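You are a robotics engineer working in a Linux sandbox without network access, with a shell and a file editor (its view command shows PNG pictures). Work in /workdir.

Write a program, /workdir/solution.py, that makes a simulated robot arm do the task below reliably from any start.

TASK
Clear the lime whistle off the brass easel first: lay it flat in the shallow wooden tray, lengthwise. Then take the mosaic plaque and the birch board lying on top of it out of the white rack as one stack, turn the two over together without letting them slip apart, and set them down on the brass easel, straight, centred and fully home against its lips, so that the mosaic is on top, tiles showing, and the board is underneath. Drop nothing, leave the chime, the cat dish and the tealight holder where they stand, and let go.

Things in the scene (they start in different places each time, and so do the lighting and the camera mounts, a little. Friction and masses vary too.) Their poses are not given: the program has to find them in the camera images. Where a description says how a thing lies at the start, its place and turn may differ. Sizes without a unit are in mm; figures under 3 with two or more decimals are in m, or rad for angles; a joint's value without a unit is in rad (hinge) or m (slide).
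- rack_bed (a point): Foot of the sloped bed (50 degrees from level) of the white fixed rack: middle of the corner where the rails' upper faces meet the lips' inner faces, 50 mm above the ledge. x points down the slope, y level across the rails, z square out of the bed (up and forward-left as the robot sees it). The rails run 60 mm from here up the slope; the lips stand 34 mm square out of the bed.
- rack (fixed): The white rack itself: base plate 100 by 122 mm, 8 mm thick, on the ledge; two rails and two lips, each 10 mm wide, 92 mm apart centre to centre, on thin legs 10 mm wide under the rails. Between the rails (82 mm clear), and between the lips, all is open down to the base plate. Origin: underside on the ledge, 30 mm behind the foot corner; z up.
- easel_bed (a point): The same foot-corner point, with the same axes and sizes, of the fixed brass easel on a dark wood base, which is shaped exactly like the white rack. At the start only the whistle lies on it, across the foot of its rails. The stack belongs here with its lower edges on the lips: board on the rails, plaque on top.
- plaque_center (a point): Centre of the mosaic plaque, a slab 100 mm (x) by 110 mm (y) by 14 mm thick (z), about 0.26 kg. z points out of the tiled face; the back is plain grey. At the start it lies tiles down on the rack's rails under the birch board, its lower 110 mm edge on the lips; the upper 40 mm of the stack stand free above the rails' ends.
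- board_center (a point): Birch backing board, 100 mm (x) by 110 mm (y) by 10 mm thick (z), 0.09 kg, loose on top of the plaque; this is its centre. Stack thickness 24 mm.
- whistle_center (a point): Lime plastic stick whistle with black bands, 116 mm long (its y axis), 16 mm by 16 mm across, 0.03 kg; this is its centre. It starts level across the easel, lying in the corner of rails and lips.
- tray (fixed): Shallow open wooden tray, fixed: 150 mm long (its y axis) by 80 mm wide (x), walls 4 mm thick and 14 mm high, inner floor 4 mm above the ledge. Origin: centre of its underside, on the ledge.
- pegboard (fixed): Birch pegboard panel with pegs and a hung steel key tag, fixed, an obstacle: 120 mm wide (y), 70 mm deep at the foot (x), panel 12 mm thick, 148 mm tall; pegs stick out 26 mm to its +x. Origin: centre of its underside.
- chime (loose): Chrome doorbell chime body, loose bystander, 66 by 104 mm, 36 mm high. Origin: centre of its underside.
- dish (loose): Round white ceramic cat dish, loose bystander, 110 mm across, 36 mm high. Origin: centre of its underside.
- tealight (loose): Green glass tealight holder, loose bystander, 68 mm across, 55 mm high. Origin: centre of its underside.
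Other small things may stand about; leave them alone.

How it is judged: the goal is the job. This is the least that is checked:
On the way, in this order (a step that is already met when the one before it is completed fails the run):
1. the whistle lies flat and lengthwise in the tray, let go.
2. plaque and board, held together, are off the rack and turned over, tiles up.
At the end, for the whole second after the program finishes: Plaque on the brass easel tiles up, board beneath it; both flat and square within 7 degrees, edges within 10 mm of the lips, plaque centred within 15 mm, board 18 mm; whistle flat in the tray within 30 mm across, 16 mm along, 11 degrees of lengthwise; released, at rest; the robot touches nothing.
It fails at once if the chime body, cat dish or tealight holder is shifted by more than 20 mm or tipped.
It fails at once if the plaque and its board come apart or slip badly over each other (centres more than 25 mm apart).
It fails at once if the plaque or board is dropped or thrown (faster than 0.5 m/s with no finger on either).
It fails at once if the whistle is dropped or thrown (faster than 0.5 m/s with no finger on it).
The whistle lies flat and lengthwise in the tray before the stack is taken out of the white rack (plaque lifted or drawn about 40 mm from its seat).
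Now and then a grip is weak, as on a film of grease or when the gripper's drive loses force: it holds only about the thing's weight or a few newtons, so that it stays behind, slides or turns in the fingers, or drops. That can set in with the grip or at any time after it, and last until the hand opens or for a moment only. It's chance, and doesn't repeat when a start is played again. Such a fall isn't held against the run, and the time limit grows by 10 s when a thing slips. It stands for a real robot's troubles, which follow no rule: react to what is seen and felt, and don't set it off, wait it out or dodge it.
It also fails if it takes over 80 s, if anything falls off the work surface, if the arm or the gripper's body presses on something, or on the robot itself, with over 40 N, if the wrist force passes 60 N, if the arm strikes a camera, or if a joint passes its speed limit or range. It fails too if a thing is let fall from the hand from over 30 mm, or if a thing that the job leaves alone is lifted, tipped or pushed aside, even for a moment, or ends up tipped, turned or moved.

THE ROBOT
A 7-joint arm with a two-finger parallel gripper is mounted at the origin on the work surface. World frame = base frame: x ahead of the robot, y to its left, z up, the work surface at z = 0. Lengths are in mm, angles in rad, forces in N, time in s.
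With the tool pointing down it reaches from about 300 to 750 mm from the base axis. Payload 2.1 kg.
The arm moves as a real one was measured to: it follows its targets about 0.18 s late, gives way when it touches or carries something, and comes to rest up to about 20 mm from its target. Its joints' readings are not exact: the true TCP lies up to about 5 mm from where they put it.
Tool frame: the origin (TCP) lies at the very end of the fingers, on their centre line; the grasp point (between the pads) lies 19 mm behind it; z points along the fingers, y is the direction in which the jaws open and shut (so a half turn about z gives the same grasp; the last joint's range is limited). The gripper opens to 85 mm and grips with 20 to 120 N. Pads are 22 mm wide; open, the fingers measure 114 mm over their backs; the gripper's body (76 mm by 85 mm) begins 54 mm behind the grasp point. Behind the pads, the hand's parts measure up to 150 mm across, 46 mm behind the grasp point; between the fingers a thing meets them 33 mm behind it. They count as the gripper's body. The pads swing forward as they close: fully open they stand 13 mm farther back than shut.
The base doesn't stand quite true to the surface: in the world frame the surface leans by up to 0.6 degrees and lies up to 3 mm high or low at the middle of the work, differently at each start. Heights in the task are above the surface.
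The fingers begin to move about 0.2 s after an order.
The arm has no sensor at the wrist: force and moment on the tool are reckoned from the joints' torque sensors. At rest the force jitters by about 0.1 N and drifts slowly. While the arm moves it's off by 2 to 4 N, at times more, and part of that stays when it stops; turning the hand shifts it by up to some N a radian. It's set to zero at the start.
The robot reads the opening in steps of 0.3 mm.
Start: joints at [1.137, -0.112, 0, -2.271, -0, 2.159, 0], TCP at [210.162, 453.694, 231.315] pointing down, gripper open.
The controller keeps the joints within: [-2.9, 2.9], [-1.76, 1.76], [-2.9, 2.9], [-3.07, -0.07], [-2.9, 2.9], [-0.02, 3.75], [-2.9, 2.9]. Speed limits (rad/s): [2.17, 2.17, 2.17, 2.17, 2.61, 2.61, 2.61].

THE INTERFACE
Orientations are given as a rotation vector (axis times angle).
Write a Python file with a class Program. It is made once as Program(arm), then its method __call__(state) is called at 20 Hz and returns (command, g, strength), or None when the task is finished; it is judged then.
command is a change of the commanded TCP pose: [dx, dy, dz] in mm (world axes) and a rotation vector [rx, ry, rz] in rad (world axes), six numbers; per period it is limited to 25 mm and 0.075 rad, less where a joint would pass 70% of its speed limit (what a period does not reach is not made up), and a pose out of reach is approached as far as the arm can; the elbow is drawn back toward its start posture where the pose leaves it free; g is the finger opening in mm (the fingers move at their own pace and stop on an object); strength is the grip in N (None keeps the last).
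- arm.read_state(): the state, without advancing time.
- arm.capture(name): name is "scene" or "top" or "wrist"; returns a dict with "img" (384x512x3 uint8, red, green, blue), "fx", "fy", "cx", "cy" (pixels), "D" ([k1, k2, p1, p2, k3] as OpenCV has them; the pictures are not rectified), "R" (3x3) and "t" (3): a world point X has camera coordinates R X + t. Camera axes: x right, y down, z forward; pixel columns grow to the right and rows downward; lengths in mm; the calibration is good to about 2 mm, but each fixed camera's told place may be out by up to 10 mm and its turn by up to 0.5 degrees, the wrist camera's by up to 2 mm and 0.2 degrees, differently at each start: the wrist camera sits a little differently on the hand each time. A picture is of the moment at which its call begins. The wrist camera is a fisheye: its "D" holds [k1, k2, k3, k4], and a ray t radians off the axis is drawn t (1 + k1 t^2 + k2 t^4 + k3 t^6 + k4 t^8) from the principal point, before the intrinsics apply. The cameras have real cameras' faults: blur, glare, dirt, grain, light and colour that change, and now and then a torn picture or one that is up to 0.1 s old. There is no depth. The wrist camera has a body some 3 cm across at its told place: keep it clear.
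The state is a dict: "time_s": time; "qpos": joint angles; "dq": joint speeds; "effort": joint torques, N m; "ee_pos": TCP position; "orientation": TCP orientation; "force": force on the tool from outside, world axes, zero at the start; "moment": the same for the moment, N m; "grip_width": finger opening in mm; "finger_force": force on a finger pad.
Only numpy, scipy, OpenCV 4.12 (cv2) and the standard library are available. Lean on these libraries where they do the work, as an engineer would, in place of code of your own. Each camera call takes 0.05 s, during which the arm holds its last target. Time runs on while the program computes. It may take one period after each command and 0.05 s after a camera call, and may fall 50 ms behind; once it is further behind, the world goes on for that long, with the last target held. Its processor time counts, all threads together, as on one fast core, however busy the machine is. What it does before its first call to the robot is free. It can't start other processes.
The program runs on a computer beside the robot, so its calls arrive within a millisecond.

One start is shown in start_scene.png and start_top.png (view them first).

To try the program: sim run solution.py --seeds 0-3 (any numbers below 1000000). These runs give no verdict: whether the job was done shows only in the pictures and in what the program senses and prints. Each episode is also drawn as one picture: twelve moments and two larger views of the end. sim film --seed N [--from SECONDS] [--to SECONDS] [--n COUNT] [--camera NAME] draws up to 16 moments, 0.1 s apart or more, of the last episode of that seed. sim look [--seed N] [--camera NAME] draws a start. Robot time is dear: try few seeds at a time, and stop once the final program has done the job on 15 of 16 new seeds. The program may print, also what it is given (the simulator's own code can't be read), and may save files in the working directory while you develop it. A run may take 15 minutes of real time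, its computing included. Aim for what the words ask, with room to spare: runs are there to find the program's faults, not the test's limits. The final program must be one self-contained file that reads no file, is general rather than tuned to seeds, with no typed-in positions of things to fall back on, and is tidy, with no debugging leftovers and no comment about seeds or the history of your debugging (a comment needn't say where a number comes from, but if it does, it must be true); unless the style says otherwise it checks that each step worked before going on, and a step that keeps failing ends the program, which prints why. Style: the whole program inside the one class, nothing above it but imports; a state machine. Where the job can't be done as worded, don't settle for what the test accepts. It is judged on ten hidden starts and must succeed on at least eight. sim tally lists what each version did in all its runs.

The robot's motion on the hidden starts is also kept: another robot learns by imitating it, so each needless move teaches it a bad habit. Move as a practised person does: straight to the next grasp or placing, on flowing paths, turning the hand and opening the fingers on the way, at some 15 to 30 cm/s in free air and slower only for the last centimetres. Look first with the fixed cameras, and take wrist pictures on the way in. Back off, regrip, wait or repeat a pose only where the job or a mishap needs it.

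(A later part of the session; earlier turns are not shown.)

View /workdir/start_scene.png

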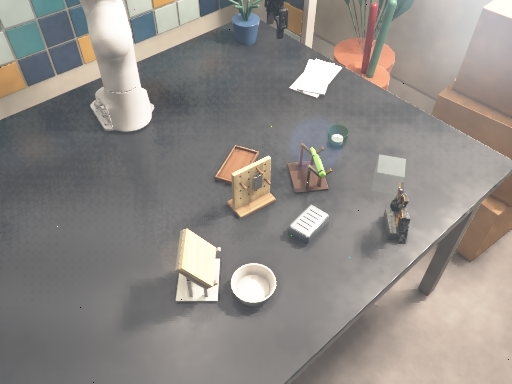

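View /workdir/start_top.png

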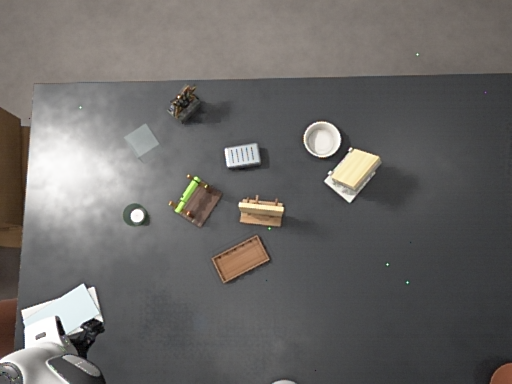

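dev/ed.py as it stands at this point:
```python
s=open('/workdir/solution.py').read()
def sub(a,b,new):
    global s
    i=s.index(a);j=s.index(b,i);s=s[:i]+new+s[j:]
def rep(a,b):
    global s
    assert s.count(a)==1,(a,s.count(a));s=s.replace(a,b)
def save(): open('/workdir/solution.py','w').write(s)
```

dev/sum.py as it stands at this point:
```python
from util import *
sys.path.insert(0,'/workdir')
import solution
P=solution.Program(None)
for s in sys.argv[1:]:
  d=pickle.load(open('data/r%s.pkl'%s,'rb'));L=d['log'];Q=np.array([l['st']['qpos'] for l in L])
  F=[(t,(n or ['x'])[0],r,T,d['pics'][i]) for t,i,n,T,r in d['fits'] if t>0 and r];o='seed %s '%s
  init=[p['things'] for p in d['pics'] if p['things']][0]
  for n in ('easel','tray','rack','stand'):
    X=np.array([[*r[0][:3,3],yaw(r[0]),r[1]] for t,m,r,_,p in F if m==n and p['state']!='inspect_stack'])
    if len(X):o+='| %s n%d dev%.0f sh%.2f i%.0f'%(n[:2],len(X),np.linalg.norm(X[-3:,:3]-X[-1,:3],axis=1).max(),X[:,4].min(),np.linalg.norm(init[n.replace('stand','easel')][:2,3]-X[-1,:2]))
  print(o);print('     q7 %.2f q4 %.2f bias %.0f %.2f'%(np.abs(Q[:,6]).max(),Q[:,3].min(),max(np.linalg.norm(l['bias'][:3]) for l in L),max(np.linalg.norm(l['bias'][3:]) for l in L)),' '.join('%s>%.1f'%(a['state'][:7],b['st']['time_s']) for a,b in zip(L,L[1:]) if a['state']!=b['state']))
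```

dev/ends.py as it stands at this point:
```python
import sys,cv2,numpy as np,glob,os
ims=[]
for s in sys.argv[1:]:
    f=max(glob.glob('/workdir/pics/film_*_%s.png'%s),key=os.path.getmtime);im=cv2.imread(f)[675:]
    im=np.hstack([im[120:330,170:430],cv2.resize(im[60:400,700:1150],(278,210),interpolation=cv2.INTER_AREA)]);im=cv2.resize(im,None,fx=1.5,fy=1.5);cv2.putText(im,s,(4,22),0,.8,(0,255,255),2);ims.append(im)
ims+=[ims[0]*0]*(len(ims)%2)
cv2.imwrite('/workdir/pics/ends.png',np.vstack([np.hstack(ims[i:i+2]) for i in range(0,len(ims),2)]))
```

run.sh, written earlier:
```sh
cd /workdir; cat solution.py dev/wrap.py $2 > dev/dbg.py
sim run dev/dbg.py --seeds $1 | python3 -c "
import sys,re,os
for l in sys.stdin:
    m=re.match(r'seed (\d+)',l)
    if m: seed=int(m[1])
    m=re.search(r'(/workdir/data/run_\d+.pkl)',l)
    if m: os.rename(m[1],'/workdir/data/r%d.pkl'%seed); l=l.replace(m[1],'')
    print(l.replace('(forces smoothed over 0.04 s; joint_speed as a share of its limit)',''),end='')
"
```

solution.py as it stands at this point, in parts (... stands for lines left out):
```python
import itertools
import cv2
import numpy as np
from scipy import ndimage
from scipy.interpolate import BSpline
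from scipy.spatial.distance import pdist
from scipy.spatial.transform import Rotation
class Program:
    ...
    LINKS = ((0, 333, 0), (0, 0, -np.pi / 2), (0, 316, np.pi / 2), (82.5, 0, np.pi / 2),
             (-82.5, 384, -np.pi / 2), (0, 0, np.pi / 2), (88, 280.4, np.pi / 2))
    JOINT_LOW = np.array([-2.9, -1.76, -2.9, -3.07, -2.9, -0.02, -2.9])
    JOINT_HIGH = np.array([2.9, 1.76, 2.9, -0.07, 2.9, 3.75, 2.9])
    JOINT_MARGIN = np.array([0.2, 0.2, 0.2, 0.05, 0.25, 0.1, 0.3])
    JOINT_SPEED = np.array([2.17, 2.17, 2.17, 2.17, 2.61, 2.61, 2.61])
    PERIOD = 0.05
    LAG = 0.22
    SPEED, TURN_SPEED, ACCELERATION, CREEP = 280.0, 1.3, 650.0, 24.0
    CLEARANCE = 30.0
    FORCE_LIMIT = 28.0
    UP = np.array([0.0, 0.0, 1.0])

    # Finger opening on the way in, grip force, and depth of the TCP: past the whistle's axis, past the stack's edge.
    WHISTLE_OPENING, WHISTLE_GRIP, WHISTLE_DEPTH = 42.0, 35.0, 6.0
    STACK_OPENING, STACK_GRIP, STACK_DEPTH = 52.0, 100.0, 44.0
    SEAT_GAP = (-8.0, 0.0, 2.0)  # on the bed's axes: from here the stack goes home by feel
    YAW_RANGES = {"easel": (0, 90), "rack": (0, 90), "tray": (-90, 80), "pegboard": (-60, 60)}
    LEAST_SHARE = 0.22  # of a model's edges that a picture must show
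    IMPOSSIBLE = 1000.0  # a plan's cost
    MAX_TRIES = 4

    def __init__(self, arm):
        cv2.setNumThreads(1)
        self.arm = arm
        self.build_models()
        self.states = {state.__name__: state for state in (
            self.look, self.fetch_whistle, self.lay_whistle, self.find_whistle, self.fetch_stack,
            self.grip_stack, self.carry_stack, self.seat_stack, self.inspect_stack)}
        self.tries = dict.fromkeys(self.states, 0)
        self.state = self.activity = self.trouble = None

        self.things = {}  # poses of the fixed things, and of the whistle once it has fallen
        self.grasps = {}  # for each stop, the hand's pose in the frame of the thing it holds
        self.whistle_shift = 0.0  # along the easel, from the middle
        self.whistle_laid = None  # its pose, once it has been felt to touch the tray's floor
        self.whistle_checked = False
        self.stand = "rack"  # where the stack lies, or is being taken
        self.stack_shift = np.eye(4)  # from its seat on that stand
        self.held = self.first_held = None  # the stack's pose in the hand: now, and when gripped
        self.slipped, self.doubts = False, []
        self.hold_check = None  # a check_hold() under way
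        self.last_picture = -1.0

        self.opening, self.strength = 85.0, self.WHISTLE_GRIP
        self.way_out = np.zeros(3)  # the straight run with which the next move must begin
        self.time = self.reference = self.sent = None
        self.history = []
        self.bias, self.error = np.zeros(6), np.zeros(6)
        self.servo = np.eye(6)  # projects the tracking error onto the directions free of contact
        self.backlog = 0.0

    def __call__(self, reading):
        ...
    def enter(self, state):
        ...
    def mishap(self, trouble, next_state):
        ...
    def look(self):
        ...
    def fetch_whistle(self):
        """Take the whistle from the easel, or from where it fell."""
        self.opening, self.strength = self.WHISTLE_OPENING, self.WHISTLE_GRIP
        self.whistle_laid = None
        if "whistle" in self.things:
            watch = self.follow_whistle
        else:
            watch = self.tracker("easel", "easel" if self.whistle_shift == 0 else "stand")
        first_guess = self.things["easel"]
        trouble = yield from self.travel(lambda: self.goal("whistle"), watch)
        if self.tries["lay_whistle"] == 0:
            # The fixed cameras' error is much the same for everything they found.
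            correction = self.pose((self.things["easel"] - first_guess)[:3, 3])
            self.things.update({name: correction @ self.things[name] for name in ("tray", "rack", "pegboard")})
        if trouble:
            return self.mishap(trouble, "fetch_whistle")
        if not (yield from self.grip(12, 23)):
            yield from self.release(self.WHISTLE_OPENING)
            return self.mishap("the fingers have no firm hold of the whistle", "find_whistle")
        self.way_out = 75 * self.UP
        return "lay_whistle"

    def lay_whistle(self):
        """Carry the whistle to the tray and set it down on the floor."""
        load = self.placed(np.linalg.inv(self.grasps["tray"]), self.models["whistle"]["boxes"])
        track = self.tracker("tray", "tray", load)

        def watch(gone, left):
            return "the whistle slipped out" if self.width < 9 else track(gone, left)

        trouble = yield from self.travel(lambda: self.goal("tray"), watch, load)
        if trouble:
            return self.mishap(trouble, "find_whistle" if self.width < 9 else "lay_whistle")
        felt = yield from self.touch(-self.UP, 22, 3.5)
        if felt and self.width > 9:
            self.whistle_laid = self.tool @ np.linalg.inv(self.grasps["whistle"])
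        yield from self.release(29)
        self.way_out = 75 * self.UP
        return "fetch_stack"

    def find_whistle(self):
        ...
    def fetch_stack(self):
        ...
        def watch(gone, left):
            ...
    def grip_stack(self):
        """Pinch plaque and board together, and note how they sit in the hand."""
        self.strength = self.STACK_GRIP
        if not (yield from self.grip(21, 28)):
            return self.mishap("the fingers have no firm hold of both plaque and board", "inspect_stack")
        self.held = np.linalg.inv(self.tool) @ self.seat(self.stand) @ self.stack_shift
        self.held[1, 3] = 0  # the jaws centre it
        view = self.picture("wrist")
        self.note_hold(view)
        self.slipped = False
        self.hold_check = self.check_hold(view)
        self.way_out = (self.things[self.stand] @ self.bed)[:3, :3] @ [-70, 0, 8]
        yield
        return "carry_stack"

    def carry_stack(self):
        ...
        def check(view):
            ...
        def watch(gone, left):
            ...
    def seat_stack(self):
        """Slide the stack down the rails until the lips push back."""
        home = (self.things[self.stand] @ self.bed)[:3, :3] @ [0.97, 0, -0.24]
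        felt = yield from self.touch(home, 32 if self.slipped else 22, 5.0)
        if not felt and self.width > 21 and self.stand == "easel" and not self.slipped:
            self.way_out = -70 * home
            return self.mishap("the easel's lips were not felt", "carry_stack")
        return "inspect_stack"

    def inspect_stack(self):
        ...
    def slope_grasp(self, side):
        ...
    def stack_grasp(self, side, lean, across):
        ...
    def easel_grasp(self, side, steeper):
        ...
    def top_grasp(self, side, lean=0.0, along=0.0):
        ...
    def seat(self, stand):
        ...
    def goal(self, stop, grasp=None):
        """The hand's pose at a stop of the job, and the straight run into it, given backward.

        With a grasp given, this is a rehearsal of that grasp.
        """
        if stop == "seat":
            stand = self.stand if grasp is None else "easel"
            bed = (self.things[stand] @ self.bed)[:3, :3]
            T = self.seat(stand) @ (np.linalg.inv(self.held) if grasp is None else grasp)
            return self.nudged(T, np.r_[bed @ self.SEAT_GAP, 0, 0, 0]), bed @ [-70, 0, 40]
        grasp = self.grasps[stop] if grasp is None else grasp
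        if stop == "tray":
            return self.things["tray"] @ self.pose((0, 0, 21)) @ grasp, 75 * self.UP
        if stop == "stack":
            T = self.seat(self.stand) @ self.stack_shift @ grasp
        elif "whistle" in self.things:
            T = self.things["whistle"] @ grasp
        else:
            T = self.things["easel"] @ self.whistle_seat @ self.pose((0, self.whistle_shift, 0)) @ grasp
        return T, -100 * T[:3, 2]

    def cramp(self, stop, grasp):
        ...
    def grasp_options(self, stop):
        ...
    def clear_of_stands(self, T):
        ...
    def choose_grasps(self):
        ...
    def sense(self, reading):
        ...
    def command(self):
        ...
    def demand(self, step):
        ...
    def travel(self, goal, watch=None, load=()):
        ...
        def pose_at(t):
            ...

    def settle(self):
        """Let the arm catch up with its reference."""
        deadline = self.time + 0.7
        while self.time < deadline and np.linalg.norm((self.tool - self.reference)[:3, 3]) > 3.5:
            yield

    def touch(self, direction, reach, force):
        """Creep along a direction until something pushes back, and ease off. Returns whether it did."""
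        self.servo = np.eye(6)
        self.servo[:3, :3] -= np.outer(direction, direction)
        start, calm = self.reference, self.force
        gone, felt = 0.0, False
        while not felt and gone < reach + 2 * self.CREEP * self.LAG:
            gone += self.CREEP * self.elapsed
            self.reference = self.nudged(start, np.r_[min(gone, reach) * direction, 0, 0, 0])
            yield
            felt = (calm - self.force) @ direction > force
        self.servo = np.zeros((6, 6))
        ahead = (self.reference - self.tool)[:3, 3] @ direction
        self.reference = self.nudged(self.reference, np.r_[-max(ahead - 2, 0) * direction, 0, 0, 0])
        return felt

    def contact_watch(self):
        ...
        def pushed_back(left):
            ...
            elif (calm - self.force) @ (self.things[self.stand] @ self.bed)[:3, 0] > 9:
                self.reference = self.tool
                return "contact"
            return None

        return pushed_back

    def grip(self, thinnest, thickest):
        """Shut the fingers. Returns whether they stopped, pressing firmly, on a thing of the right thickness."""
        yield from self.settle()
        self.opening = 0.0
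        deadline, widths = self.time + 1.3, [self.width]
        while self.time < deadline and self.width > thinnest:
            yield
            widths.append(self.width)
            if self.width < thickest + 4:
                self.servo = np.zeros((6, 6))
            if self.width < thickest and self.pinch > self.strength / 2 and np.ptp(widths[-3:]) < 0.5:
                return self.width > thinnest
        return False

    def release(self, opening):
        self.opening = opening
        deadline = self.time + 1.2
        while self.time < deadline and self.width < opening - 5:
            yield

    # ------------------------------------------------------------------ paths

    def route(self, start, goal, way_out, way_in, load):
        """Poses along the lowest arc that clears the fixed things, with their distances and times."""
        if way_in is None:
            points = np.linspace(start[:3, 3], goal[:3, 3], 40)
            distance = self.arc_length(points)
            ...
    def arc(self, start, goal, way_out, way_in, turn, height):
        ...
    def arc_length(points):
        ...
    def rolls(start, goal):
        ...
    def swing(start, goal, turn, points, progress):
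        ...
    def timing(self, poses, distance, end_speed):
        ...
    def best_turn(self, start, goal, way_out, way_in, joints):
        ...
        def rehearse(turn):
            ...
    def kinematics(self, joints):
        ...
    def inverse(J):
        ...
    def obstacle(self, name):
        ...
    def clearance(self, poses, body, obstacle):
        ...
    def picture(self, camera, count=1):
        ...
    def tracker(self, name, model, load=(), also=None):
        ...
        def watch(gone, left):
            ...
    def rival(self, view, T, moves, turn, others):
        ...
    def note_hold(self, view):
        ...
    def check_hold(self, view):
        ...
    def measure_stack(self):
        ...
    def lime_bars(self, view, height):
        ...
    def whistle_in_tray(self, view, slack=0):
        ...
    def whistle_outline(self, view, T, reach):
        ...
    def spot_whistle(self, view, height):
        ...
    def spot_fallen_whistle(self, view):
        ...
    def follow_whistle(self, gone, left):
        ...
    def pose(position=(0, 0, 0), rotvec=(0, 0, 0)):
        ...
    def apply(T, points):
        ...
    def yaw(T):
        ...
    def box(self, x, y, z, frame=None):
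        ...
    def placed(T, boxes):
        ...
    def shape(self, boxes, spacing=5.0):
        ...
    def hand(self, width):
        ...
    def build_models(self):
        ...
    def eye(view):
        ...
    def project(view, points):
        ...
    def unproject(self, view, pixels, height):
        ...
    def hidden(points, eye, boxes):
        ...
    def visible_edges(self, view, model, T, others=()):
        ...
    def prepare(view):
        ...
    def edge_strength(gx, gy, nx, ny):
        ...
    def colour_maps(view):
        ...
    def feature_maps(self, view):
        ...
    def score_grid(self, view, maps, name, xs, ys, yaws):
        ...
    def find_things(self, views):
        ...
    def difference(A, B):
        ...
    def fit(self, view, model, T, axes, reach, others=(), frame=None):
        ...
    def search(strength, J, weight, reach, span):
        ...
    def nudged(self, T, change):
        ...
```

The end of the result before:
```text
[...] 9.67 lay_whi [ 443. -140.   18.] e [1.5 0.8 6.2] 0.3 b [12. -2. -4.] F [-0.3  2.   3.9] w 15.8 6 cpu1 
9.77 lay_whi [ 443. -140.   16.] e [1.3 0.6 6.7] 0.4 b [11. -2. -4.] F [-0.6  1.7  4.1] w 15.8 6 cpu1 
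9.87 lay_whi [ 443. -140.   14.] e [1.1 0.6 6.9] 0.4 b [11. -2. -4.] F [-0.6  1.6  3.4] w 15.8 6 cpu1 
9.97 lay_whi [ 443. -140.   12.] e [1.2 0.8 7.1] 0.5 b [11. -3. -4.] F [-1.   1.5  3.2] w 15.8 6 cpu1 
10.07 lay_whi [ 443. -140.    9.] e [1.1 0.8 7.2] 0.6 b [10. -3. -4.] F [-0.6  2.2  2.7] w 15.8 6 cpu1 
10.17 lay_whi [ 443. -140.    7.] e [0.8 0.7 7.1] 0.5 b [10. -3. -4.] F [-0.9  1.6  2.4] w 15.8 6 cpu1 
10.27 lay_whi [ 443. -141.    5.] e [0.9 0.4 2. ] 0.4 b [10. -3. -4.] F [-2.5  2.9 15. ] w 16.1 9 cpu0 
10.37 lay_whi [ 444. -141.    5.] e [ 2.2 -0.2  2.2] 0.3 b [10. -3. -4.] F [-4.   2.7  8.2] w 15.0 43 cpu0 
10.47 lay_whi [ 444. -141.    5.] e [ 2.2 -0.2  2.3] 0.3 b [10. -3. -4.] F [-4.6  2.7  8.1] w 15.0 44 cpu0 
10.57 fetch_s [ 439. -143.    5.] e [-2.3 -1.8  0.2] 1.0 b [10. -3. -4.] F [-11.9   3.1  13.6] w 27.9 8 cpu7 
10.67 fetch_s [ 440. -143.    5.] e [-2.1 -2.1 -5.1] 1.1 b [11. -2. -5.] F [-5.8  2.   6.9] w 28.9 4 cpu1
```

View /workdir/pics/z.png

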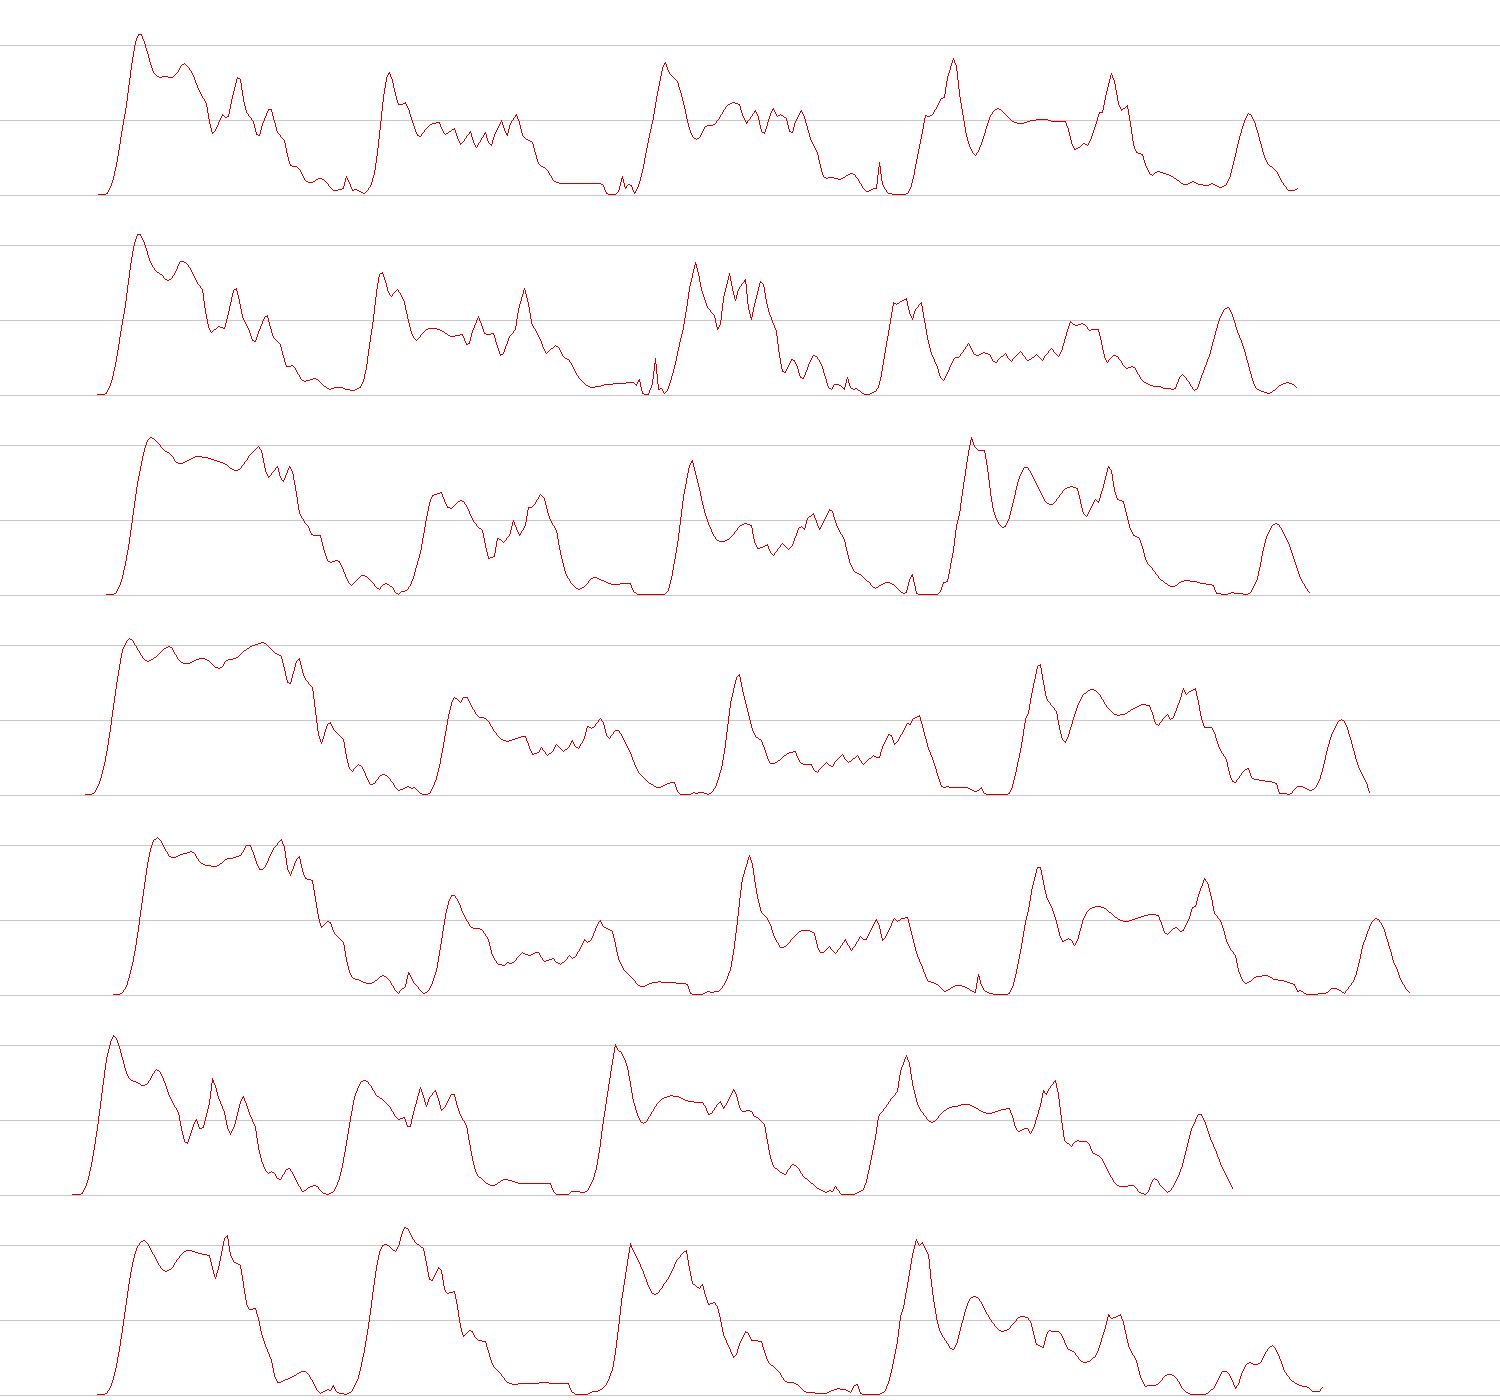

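```bash
cd /workdir/dev; python3 - <<'E'
from ed import *
rep("def touch(self, direction, reach, force):","def touch(self, direction, reach, force, preload):")
rep('"""Creep along a direction until something pushes back, and ease off. Returns whether it did."""','"""Creep along a direction until something pushes back; ease off to a preload in mm. Returns whether it did."""')
rep("-max(ahead - 2, 0) * direction","-max(ahead - preload, 0) * direction")
rep("self.touch(-self.UP, 22, 3.5)","self.touch(-self.UP, 26, 3.5, -1.5)")
rep("self.pose((0, 0, 21)) @ grasp","self.pose((0, 0, 19)) @ grasp")
rep("32 if self.slipped else 22, 5.0)","32 if self.slipped else 22, 5.0, 1.5)")
rep("LEAST_SHARE = 0.22","LEAST_SHARE = 0.18")
sub("    def grip(","    def release(",'''    def grip(self, thinnest, thickest):
        """Shut the fingers, afresh if they press weakly. Returns whether they hold a thing of the right thickness."""
        yield from self.settle()
        opening = self.opening
        for _ in range(3):
            self.opening = 0.0
            deadline, widths = self.time + 1.3, []
            while self.time < deadline and self.width > thinnest:
                yield
                if self.width < thickest + 4:
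                    self.servo = np.zeros((6, 6))
                    widths.append(self.width)
                if len(widths) > 2 and np.ptp(widths[-3:]) < 0.5 and (self.pinch > self.strength / 2 or len(widths) > 6):
                    break
            if not thinnest < self.width < thickest:
                break
            if self.pinch > self.strength / 2:
                return True
            yield from self.release(opening)
        return False

''')
save()
E
cat > stage.py <<'E'

Logged = Program
class Program(Logged):
    def goal(s, stop, grasp=None):
        T,w=super().goal(stop,grasp)
        if grasp is None and stop=='tray' and s.tries['lay_whistle']==1 and 'W' in MODE:
            tr=s.things['tray']; T=tr@s.pose(WHERE[:3],(0,0,WHERE[3]))@np.linalg.inv(tr)@T
        if grasp is None and stop=='seat' and s.tries['carry_stack']==1 and 'O' in MODE:
            T=s.pose(s.things['easel'][:3,1]*11)@T
        return T,w
    def check_hold(s, view):
        yield from super().check_hold(view)
        if len(s.doubts)==1 and s.tries['carry_stack']==1 and ('S' in MODE or 'R' in MODE):
            pads=s.pose(s.apply(np.linalg.inv(s.held),np.array([0,0,-19])))
            s.held=s.first_held=s.held@pads@s.pose((-10,0,0),(0,0,.24))@np.linalg.inv(pads)
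    def carry_stack(s):
        if 'S' in MODE: s.MAX_TRIES=2
        g=super().carry_stack(); yield next(g); s.MAX_TRIES=4
        return (yield from g)
E
cd ..; (cat dev/stage.py; echo "MODE='WS'; WHERE=(-95,20,-4,0.7)") > dev/s1.py; (cat dev/stage.py; echo "MODE='WR'; WHERE=(22,10,6,-0.9)") > dev/s2.py;  (cat dev/stage.py; echo "MODE='WO'; WHERE=(-100,0,-4,-0.3)") > dev/s3.py
bash dev/run.sh 22 dev/s1.py| grep -v -e drawn -e printed:; bash dev/run.sh 31 dev/s2.py| grep -v -e drawn -e printed:; bash dev/run.sh 23 dev/s3.py| grep -v -e drawn -e printed:; python3 dev/sum.py 22 31 23; python3 dev/ends.py 22 31 23
```

View /workdir/pics/ends.png

```text
seed 22: ran (28.52 s, 0.92 s of it while the program computed)
  peaks : {'wrist_N': 14.55, 'joint_speed': 0.66}
    9.5 s: the whistle is not seen lying properly in the tray; going on with find_whistle.
    Done.
    touch True 9.1 touch True 14.3 g0.0 g3.2 g2.9 g3.4 g1.8 g2.9 touch True 12.6 g3.1 fin[ 1.9  5.7 -0. ]
1 run
seed 31: ran (29.06 s, 1.11 s of it while the program computed)
  peaks : {'wrist_N': 10.0, 'joint_speed': 0.69}
    10.5 s: the whistle is not seen lying properly in the tray; going on with find_whistle.
    Done.
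    touch True 10.1 touch True 1.1 g1.2 g3.4 g4.5 g2.1 g8.3 g8.1 g1.5 g1.4 g0.5 g0.9 touch True 14.5 g0.0 fin[ 0.4 -0.3  0.1]
1 run
seed 23: ran (31.34 s, 1.69 s of it while the program computed)
  peaks : {'wrist_N': 16.54, 'joint_speed': 0.62}
    12.4 s: the whistle is not seen lying properly in the tray; going on with find_whistle.
    Done.
    touch True 13.9 touch True 18.0 g0.7 g0.1 g0.0 g2.9 g0.0 g0.0 g0.8 g1.5 g0.9 g0.9 touch True 13.8 g2.4 fin[-0.1 -1.1 -0.2]
1 run
seed 22 | ea n6 dev1 sh0.55 i4| tr n11 dev3 sh0.62 i7| ra n6 dev1 sh0.60 i3| st n5 dev2 sh0.55 i5
     q7 2.52 q4 -2.88 bias 16 0.03 look>1.1 fetch_w>4.8 lay_whi>8.5 fetch_s>9.5 find_wh>10.6 fetch_w>13.0 lay_whi>16.0 fetch_s>19.8 grip_st>20.6 carry_s>24.9 seat_st>25.6 inspect>27.2
seed 31 | ea n6 dev1 sh0.52 i4| tr n16 dev4 sh0.57 i3| ra n6 dev2 sh0.55 i3| st n6 dev3 sh0.56 i3
     q7 2.63 q4 -2.74 bias 17 0.04 look>1.3 fetch_w>5.3 lay_whi>9.6 fetch_s>10.5 find_wh>11.1 fetch_w>13.8 lay_whi>16.5 fetch_s>20.2 grip_st>20.9 carry_s>25.3 seat_st>26.2 inspect>27.8
seed 23 | ea n5 dev2 sh0.53 i2| tr n12 dev3 sh0.55 i3| ra n9 dev1 sh0.43 i3| st n6 dev2 sh0.59 i2
     q7 2.49 q4 -2.96 bias 21 0.05 look>1.8 fetch_w>6.8 lay_whi>11.4 fetch_s>12.4 find_wh>13.1 fetch_w>15.6 lay_whi>18.8 fetch_s>22.7 grip_st>23.6 carry_s>27.9 seat_st>28.5 inspect>30.0
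```

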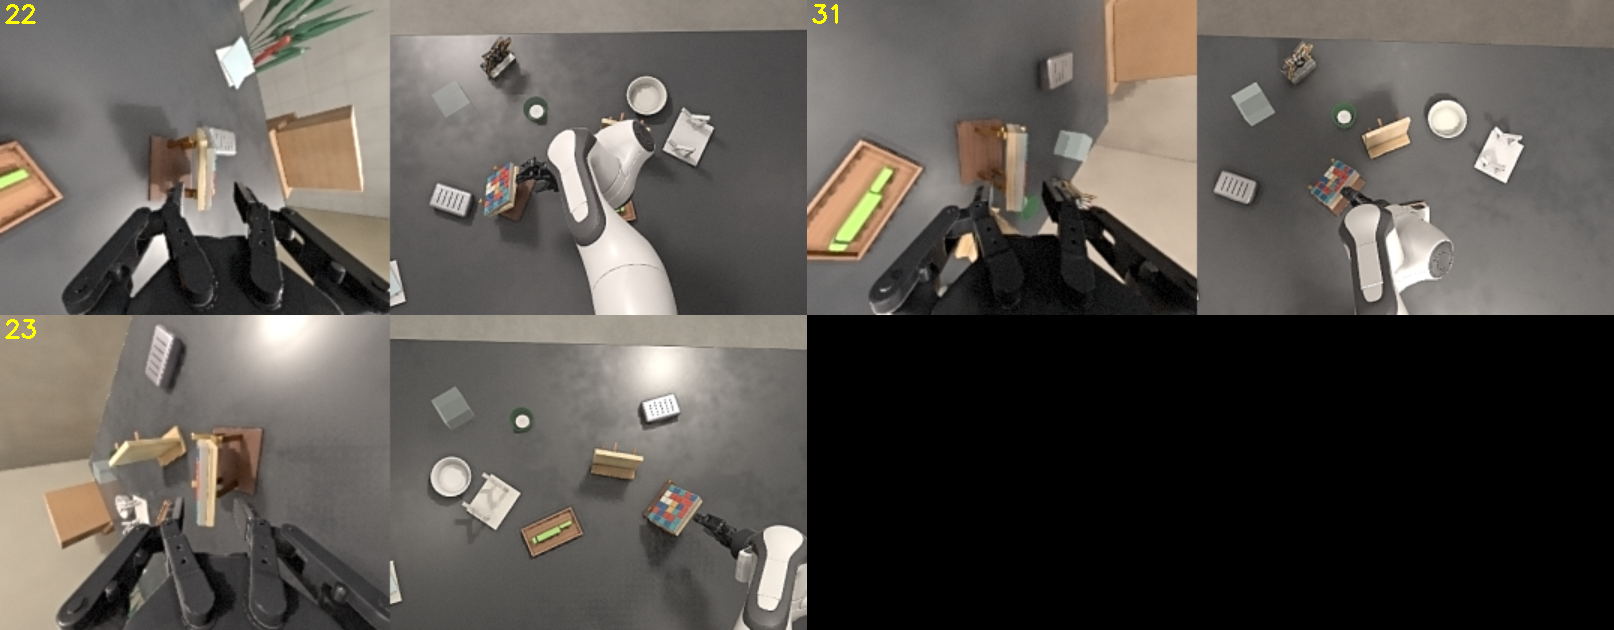

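```bash
cd /workdir && wc -l solution.py && sed -n 1,420p solution.py
```

```bash
cd /workdir && sed -n 420,800p solution.py
```

```bash
cd /workdir && sed -n 800,1250p solution.py
```

```text
1182 solution.py
import itertools

import cv2
import numpy as np
from scipy import ndimage
from scipy.interpolate import BSpline
from scipy.spatial.distance import pdist
from scipy.spatial.transform import Rotation


class Program:
    """Lays the whistle in the tray, then turns the plaque and board over from the rack onto the easel.

    A state machine: each state is a generator that yields once a period and returns the next state.
    Things are found by matching box models to the pictures, first in the fixed cameras and then in
    the wrist camera on the way in. Poses are 4x4 matrices; units are mm, rad, N and s.
    """

    # The arm: modified Denavit-Hartenberg rows (a, d, alpha), the last one out to the TCP.
    LINKS = ((0, 333, 0), (0, 0, -np.pi / 2), (0, 316, np.pi / 2), (82.5, 0, np.pi / 2),
             (-82.5, 384, -np.pi / 2), (0, 0, np.pi / 2), (88, 280.4, np.pi / 2))
    JOINT_LOW = np.array([-2.9, -1.76, -2.9, -3.07, -2.9, -0.02, -2.9])
    JOINT_HIGH = np.array([2.9, 1.76, 2.9, -0.07, 2.9, 3.75, 2.9])
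    JOINT_MARGIN = np.array([0.2, 0.2, 0.2, 0.05, 0.25, 0.1, 0.3])
    JOINT_SPEED = np.array([2.17, 2.17, 2.17, 2.17, 2.61, 2.61, 2.61])
    PERIOD = 0.05
    LAG = 0.22

    SPEED, TURN_SPEED, ACCELERATION, CREEP = 280.0, 1.3, 650.0, 24.0
    CLEARANCE = 30.0
    FORCE_LIMIT = 28.0
    UP = np.array([0.0, 0.0, 1.0])

    # Finger opening on the way in, grip force, and depth of the TCP: past the whistle's axis, past the stack's edge.
    WHISTLE_OPENING, WHISTLE_GRIP, WHISTLE_DEPTH = 42.0, 35.0, 6.0
    STACK_OPENING, STACK_GRIP, STACK_DEPTH = 52.0, 100.0, 44.0
    SEAT_GAP = (-8.0, 0.0, 2.0)  # on the bed's axes: from here the stack goes home by feel
    YAW_RANGES = {"easel": (0, 90), "rack": (0, 90), "tray": (-90, 80), "pegboard": (-60, 60)}
    LEAST_SHARE = 0.18  # of a model's edges that a picture must show
    IMPOSSIBLE = 1000.0  # a plan's cost
    MAX_TRIES = 4

    def __init__(self, arm):
        cv2.setNumThreads(1)
        self.arm = arm
        self.build_models()
        self.states = {state.__name__: state for state in (
            self.look, self.fetch_whistle, self.lay_whistle, self.find_whistle, self.fetch_stack,
            self.grip_stack, self.carry_stack, self.seat_stack, self.inspect_stack)}
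        self.tries = dict.fromkeys(self.states, 0)
        self.state = self.activity = self.trouble = None

        self.things = {}  # poses of the fixed things, and of the whistle once it has fallen
        self.grasps = {}  # for each stop, the hand's pose in the frame of the thing it holds
        self.whistle_shift = 0.0  # along the easel, from the middle
        self.whistle_laid = None  # its pose, once it has been felt to touch the tray's floor
        self.whistle_checked = False
        self.stand = "rack"  # where the stack lies, or is being taken
        self.stack_shift = np.eye(4)  # from its seat on that stand
        self.held = self.first_held = None  # the stack's pose in the hand: now, and when gripped
        self.slipped, self.doubts = False, []
        self.hold_check = None  # a check_hold() under way
        self.last_picture = -1.0

        self.opening, self.strength = 85.0, self.WHISTLE_GRIP
        self.way_out = np.zeros(3)  # the straight run with which the next move must begin
        self.time = self.reference = self.sent = None
        self.history = []
        self.bias, self.error = np.zeros(6), np.zeros(6)
        self.servo = np.eye(6)  # projects the tracking error onto the directions free of contact
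        self.backlog = 0.0

    def __call__(self, reading):
        self.sense(reading)
        if self.state is None:
            self.enter("look")
        while self.state in self.states:
            try:
                next(self.activity)
                return self.command(), self.opening, self.strength
            except StopIteration as end:
                self.enter(end.value)
        print("Done." if self.state == "done" else f"Stopped: {self.trouble}.")
        return None

    def enter(self, state):
        if state in self.states:
            self.tries[state] += 1
            self.activity = self.states[state]()
            if self.tries[state] > self.MAX_TRIES:
                self.trouble = f"{state} keeps failing: {self.trouble}"
                state = "stopped"
        self.state = state

    def mishap(self, trouble, next_state):
        self.trouble = trouble
        if next_state != "stopped":
            print(f"{self.time:.1f} s: {trouble}; going on with {next_state}.")
        return next_state

    # ------------------------------------------------------------------ states

    def look(self):
        """Find the fixed things and choose how the hand takes each grasp."""
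        found = self.find_things([self.picture("top", 3), self.picture("scene", 3)])
        missing = [name for name, (_, score) in found.items() if score < 0.3]
        if missing:
            return self.mishap(f"the {missing[0]} is not to be seen", "look")
        self.things = {name: T for name, (T, _) in found.items()}
        if not self.choose_grasps():
            return self.mishap("the pegboard leaves the hand no room", "stopped")
        yield
        return "fetch_whistle"

    def fetch_whistle(self):
        """Take the whistle from the easel, or from where it fell."""
        self.opening, self.strength = self.WHISTLE_OPENING, self.WHISTLE_GRIP
        self.whistle_laid = None
        if "whistle" in self.things:
            watch = self.follow_whistle
        else:
            watch = self.tracker("easel", "easel" if self.whistle_shift == 0 else "stand")
        first_guess = self.things["easel"]
        trouble = yield from self.travel(lambda: self.goal("whistle"), watch)
        if self.tries["lay_whistle"] == 0:
            # The fixed cameras' error is much the same for everything they found.
            correction = self.pose((self.things["easel"] - first_guess)[:3, 3])
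            self.things.update({name: correction @ self.things[name] for name in ("tray", "rack", "pegboard")})
        if trouble:
            return self.mishap(trouble, "fetch_whistle")
        if not (yield from self.grip(12, 23)):
            yield from self.release(self.WHISTLE_OPENING)
            return self.mishap("the fingers have no firm hold of the whistle", "find_whistle")
        self.way_out = 75 * self.UP
        return "lay_whistle"

    def lay_whistle(self):
        """Carry the whistle to the tray and set it down on the floor."""
        load = self.placed(np.linalg.inv(self.grasps["tray"]), self.models["whistle"]["boxes"])
        track = self.tracker("tray", "tray", load)

        def watch(gone, left):
            return "the whistle slipped out" if self.width < 9 else track(gone, left)

        trouble = yield from self.travel(lambda: self.goal("tray"), watch, load)
        if trouble:
            return self.mishap(trouble, "find_whistle" if self.width < 9 else "lay_whistle")
        felt = yield from self.touch(-self.UP, 26, 3.5, -1.5)
        if felt and self.width > 9:
            self.whistle_laid = self.tool @ np.linalg.inv(self.grasps["whistle"])
        yield from self.release(29)
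        self.way_out = 75 * self.UP
        return "fetch_stack"

    def find_whistle(self):
        """See where the whistle lies after a mishap."""
        if self.tool[2, 3] < 110:
            rise = self.reference @ self.pose((0, 0, self.tool[2, 3] - 125))
            yield from self.travel(lambda: (rise, None))
        self.opening = self.WHISTLE_OPENING
        yield from self.settle()
        seat = self.things["easel"] @ self.whistle_seat
        for camera in ("wrist", "scene", "top"):
            view = self.picture(camera)
            slack = 0 if camera == "wrist" else 12
            if self.whistle_in_tray(view, slack):
                self.whistle_checked = True
                return "fetch_stack"
            on_easel, fallen = self.spot_whistle(view, seat[2, 3]), self.spot_fallen_whistle(view)
            if on_easel is not None:
                x, y, z = self.apply(np.linalg.inv(seat), on_easel[:3, 3])
                if np.hypot(x, z) < 10 + slack and abs(y) < 30 and abs(on_easel[:3, 1] @ seat[:3, 1]) > 0.97:
                    self.things.pop("whistle", None)
                    self.whistle_shift = float(np.clip(y, -18, 18)) if abs(y) > 5 + slack else 0.0
                    break
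            if fallen is not None:
                self.things["whistle"] = fallen
                break
        else:
            self.whistle_checked = self.whistle_laid is not None
            return self.mishap("the whistle is not to be seen",
                               "fetch_stack" if self.whistle_checked else "find_whistle")
        if not self.choose_grasps():
            return self.mishap("the whistle lies where the hand cannot get at it", "stopped")
        return "fetch_whistle"

    def fetch_stack(self):
        """Check the whistle on the way out of the tray, and go to the top edge of the stack."""
        track = self.tracker("rack", "rack") if self.held is None else None
        looks = []

        def watch(gone, left):
            if gone > 60 or self.whistle_checked:
                self.opening = self.STACK_OPENING
            if self.whistle_checked:
                return track(gone, left) if track else None
            if self.tool[2, 3] > 30 and self.time > self.last_picture + 0.12:
                looks.append(self.whistle_in_tray(self.picture("wrist")))
                self.whistle_checked = looks[-1]
            return "the whistle is not seen lying properly in the tray" if looks.count(False) > 3 else None

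        trouble = yield from self.travel(lambda: self.goal("stack"), watch)
        if trouble:
            return self.mishap(trouble, "fetch_stack" if self.whistle_checked else "find_whistle")
        return "grip_stack"

    def grip_stack(self):
        """Pinch plaque and board together, and note how they sit in the hand."""
        self.strength = self.STACK_GRIP
        if not (yield from self.grip(21, 28)):
            return self.mishap("the fingers have no firm hold of both plaque and board", "inspect_stack")
        self.held = np.linalg.inv(self.tool) @ self.seat(self.stand) @ self.stack_shift
        self.held[1, 3] = 0  # the jaws centre it
        view = self.picture("wrist")
        self.note_hold(view)
        self.slipped = False
        self.hold_check = self.check_hold(view)
        self.way_out = (self.things[self.stand] @ self.bed)[:3, :3] @ [-70, 0, 8]
        yield
        return "carry_stack"

    def carry_stack(self):
        """Draw the stack up the rails and turn it over on the way to the easel; back to the rack if it slips early."""
        from_rack, self.stand = self.stand == "rack", "easel"
        load = self.placed(self.held, self.models["stack"]["boxes"])
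        may_return = from_rack and self.tries["carry_stack"] < self.MAX_TRIES - 1
        pushed_back = self.contact_watch()

        def check(view):
            self.hold_check = self.hold_check or self.check_hold(view)

        track = self.tracker("easel", "stand", load, check)

        def watch(gone, left):
            if self.width < 21:
                return "the stack slipped out"
            if self.hold_check and next(self.hold_check, "over"):
                self.hold_check = None
            if may_return and gone < min(220, left):
                if self.slipped or self.pinch < self.STACK_GRIP / 3:
                    return "the grip on the stack is weak"
                if 45 < gone < 170 and not self.hold_check:
                    check(self.picture("wrist"))
            return pushed_back(left) or track(gone, left)

        trouble = yield from self.travel(lambda: self.goal("seat"), watch, load)
        if trouble in (None, "contact"):
            return "seat_stack"
        distances = {name: np.linalg.norm((self.tool - self.seat(name))[:3, 3]) for name in ("rack", "easel")}
        nearest = min(distances, key=distances.get)
        if self.width < 21:
            self.stand = nearest
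            if distances[nearest] > 170:
                return self.mishap("the stack fell on the way, and lying flat it is too wide to grip", "stopped")
            return self.mishap(trouble, "inspect_stack")
        if trouble != "the grip on the stack is weak":
            return self.mishap(trouble, "carry_stack")
        self.stand = "rack"
        self.mishap(trouble, "seat_stack")
        pushed_back = self.contact_watch()
        yield from self.travel(lambda: self.goal("seat"), lambda gone, left: pushed_back(left), load)
        return "seat_stack"

    def seat_stack(self):
        """Slide the stack down the rails until the lips push back."""
        home = (self.things[self.stand] @ self.bed)[:3, :3] @ [0.97, 0, -0.24]
        felt = yield from self.touch(home, 32 if self.slipped else 22, 5.0, 1.5)
        if not felt and self.width > 21 and self.stand == "easel" and not self.slipped:
            self.way_out = -70 * home
            return self.mishap("the easel's lips were not felt", "carry_stack")
        return "inspect_stack"

    def inspect_stack(self):
        """Let go, withdraw, and see how the stack lies on its stand."""
        yield from self.release(self.STACK_OPENING)
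        depth = self.apply(np.linalg.inv(self.reference), self.seat(self.stand)[:3, 3])[2]
        if depth < 70:
            clear = self.reference @ self.pose((0, 0, depth - 85))
            yield from self.travel(lambda: (clear, None))
        yield from self.settle()
        shifts = []
        for _ in range(3):
            shift = yield from self.measure_stack()
            if shift is not None:
                shifts.append(shift)
                if self.stand == "easel" and np.all(np.abs(shift) < (14, 8, 0.09)):
                    return "done"
        if not shifts:
            return self.mishap(f"plaque and board are not seen together on the {self.stand}", "stopped")
        x, y, turn = np.median(shifts, axis=0)
        self.stack_shift = self.pose((min(x, 0) if x < -10 else 0, y, 0), (0, 0, turn if abs(turn) > 0.06 else 0))
        if self.stand == "easel":
            return self.mishap("the stack is not straight and centred on the easel", "fetch_stack")
        return "fetch_stack"

    # ------------------------------------------------------------------ grasps

    def slope_grasp(self, side):
        """Fingers down the slope and jaws square to the bed; side says which way round the hand is."""
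        return np.array([[0, 0, 1, 0], [side, 0, 0, 0], [0, side, 0, 0], [0, 0, 0, 1.0]])

    def stack_grasp(self, side, lean, across):
        """Over the top edge as deep as the palm allows, leaning and shifted to one side, in the stack's frame."""
        depth = (self.STACK_DEPTH - 20 * abs(np.tan(lean))) * np.cos(lean)
        return self.pose((depth - 50, -across * np.sign(lean), 0), (0, 0, lean)) @ self.slope_grasp(side)

    def easel_grasp(self, side, steeper):
        """On the whistle in the easel, with the fingers steeper than the slope, in the whistle's frame."""
        deeper = self.pose((0, 0, self.WHISTLE_DEPTH + 3 * (steeper > 0)))
        return self.pose(rotvec=(0, steeper, 0)) @ self.slope_grasp(side) @ deeper

    def top_grasp(self, side, lean=0.0, along=0.0):
        """Fingers down and jaws across the whistle, in the frame of a whistle lying flat."""
        grasp = np.array([[0, side, 0, 0], [side, 0, 0, 0], [0, 0, -1, 0], [0, 0, 0, 1.0]])
        return self.pose((0, along, 11 * abs(np.sin(lean)) - self.WHISTLE_DEPTH), (lean, 0, 0)) @ grasp

    def seat(self, stand):
        """Where the stack belongs on a stand: board up on the rack, turned over on the easel."""
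        return self.things[stand] @ self.stack_seat @ self.pose(rotvec=(np.pi * (stand == "easel"), 0, 0))

    def goal(self, stop, grasp=None):
        """The hand's pose at a stop of the job, and the straight run into it, given backward.

        With a grasp given, this is a rehearsal of that grasp.
        """
        if stop == "seat":
            stand = self.stand if grasp is None else "easel"
            bed = (self.things[stand] @ self.bed)[:3, :3]
            T = self.seat(stand) @ (np.linalg.inv(self.held) if grasp is None else grasp)
            return self.nudged(T, np.r_[bed @ self.SEAT_GAP, 0, 0, 0]), bed @ [-70, 0, 40]
        grasp = self.grasps[stop] if grasp is None else grasp
        if stop == "tray":
            return self.things["tray"] @ self.pose((0, 0, 19)) @ grasp, 75 * self.UP
        if stop == "stack":
            T = self.seat(self.stand) @ self.stack_shift @ grasp
        elif "whistle" in self.things:
            T = self.things["whistle"] @ grasp
        else:
            T = self.things["easel"] @ self.whistle_seat @ self.pose((0, self.whistle_shift, 0)) @ grasp
        return T, -100 * T[:3, 2]

    def cramp(self, stop, grasp):
        """A cost for how near the pegboard the hand comes at a stop and on its straight runs in and out."""
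        T, way_in = self.goal(stop, grasp)
        runs = [way_in, -85 * T[:3, 2]]
        if stop == "stack":
            runs.append(-70 * self.seat(self.stand)[:3, 0])
        poses = np.array([T] + [self.pose(run * share) @ T for run in runs for share in (0.3, 0.6, 0.9)])
        room = self.clearance(poses, self.hand_shape, self.obstacle("pegboard"))
        return 0.3 * max(0, 25 - room) + 1.5 * max(0, 12 - room) + self.IMPOSSIBLE * (room < 1)

    def grasp_options(self, stop):
        """The few most promising (extra cost, grasp) pairs for taking the whistle or the stack."""
        options = []
        for side in (1, -1):
            if stop == "stack":
                leans = [(0, 0)] + [(sign * lean, across) for sign in (1, -1)
                                    for lean, across in ((0.22, 0), (0.22, 18), (0.45, 0), (0.45, 18), (0.6, 22))]
                grasps = [(11 * abs(lean) + across / 12, self.stack_grasp(side, lean, across)) for lean, across in leans]
                grasps = [(cost + self.cramp("seat", grasp), grasp) for cost, grasp in grasps]
            elif "whistle" in self.things:
                grasps = [(3 * abs(lean) + abs(along) / 25, self.top_grasp(side, lean, along))
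                          for lean in (0, 0.4, -0.4, 0.7, -0.7) for along in (0, -25, 25)]
                grasps = [(cost, grasp) for cost, grasp in grasps if self.clear_of_stands(self.things["whistle"] @ grasp)]
            else:
                grasps = [(13 * steeper, self.easel_grasp(side, steeper)) for steeper in (0, 0.3, 0.65)]
            grasps = sorted(((cost + self.cramp(stop, grasp), grasp) for cost, grasp in grasps), key=lambda g: g[0])
            options += grasps[:3 if stop == "stack" else 2]
        return options

    def clear_of_stands(self, T):
        way_in = np.array([T @ self.pose((0, 0, -d)) for d in (0, 25, 50, 75)])
        obstacles = self.obstacle("rack"), (self.things["easel"], self.sketches["stand"])
        return all(self.clearance(way_in, self.hand_shape, obstacle) > 4 for obstacle in obstacles)

    def choose_grasps(self):
        """Pick the grasps that need least joint travel, within the joints' ranges and clear of the pegboard.

        Returns whether the job can be done with them.
        """
        plans = [(0.0, {}, self.reference, self.joints)]
        for stop in ("whistle", "tray", "stack", "seat"):
            options = self.grasp_options(stop) if stop in ("whistle", "stack") else None
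            longer = []
            for cost, chosen, start, joints in plans:
                if stop == "tray":
                    grasp = chosen["whistle"] if "whistle" in self.things else self.top_grasp(1)
                    options = [(self.cramp(stop, g), g) for g in (grasp, self.pose(rotvec=(0, 0, np.pi)) @ grasp)]
                elif stop == "seat":
                    options = [(0, chosen["stack"])]
                way_out = -70 * start[:3, 2] if stop == "seat" else 75 * self.UP * bool(chosen)
                for extra, grasp in options:
                    goal, way_in = self.goal(stop, grasp)
                    effort, _, reached = self.best_turn(start, goal, way_out, way_in, joints)
                    longer.append((cost + effort + extra, {**chosen, stop: grasp}, goal, reached))
            plans = sorted(longer, key=lambda plan: plan[0])[:8 if stop == "stack" else 2]
        if not plans or plans[0][0] >= self.IMPOSSIBLE:
            return False
        self.grasps = plans[0][1]
        return True

    # ------------------------------------------------------------------ moving

    def sense(self, reading):
        first = self.time is None
        self.elapsed = self.PERIOD if first else min(reading["time_s"] - self.time, 2 * self.PERIOD)
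        self.time = reading["time_s"]
        self.tool = self.pose(reading["ee_pos"], reading["orientation"])
        self.joints = np.array(reading["qpos"])
        self.force = np.array(reading["force"])
        self.width, self.pinch = reading["grip_width"], reading["finger_force"]
        if first:
            self.reference = self.sent = self.tool
            self.history = [(-1.0, self.tool)]
        ahead = self.inverse(self.kinematics(self.joints)[1]) @ self.difference(self.reference, self.tool)
        self.to_joints = self.inverse(self.kinematics(self.joints + ahead)[1])

    def command(self):
        """The step to the reference, with PI feedback on the error that is left after the arm's lag."""
        while len(self.history) > 1 and self.history[1][0] <= self.time - self.LAG:
```

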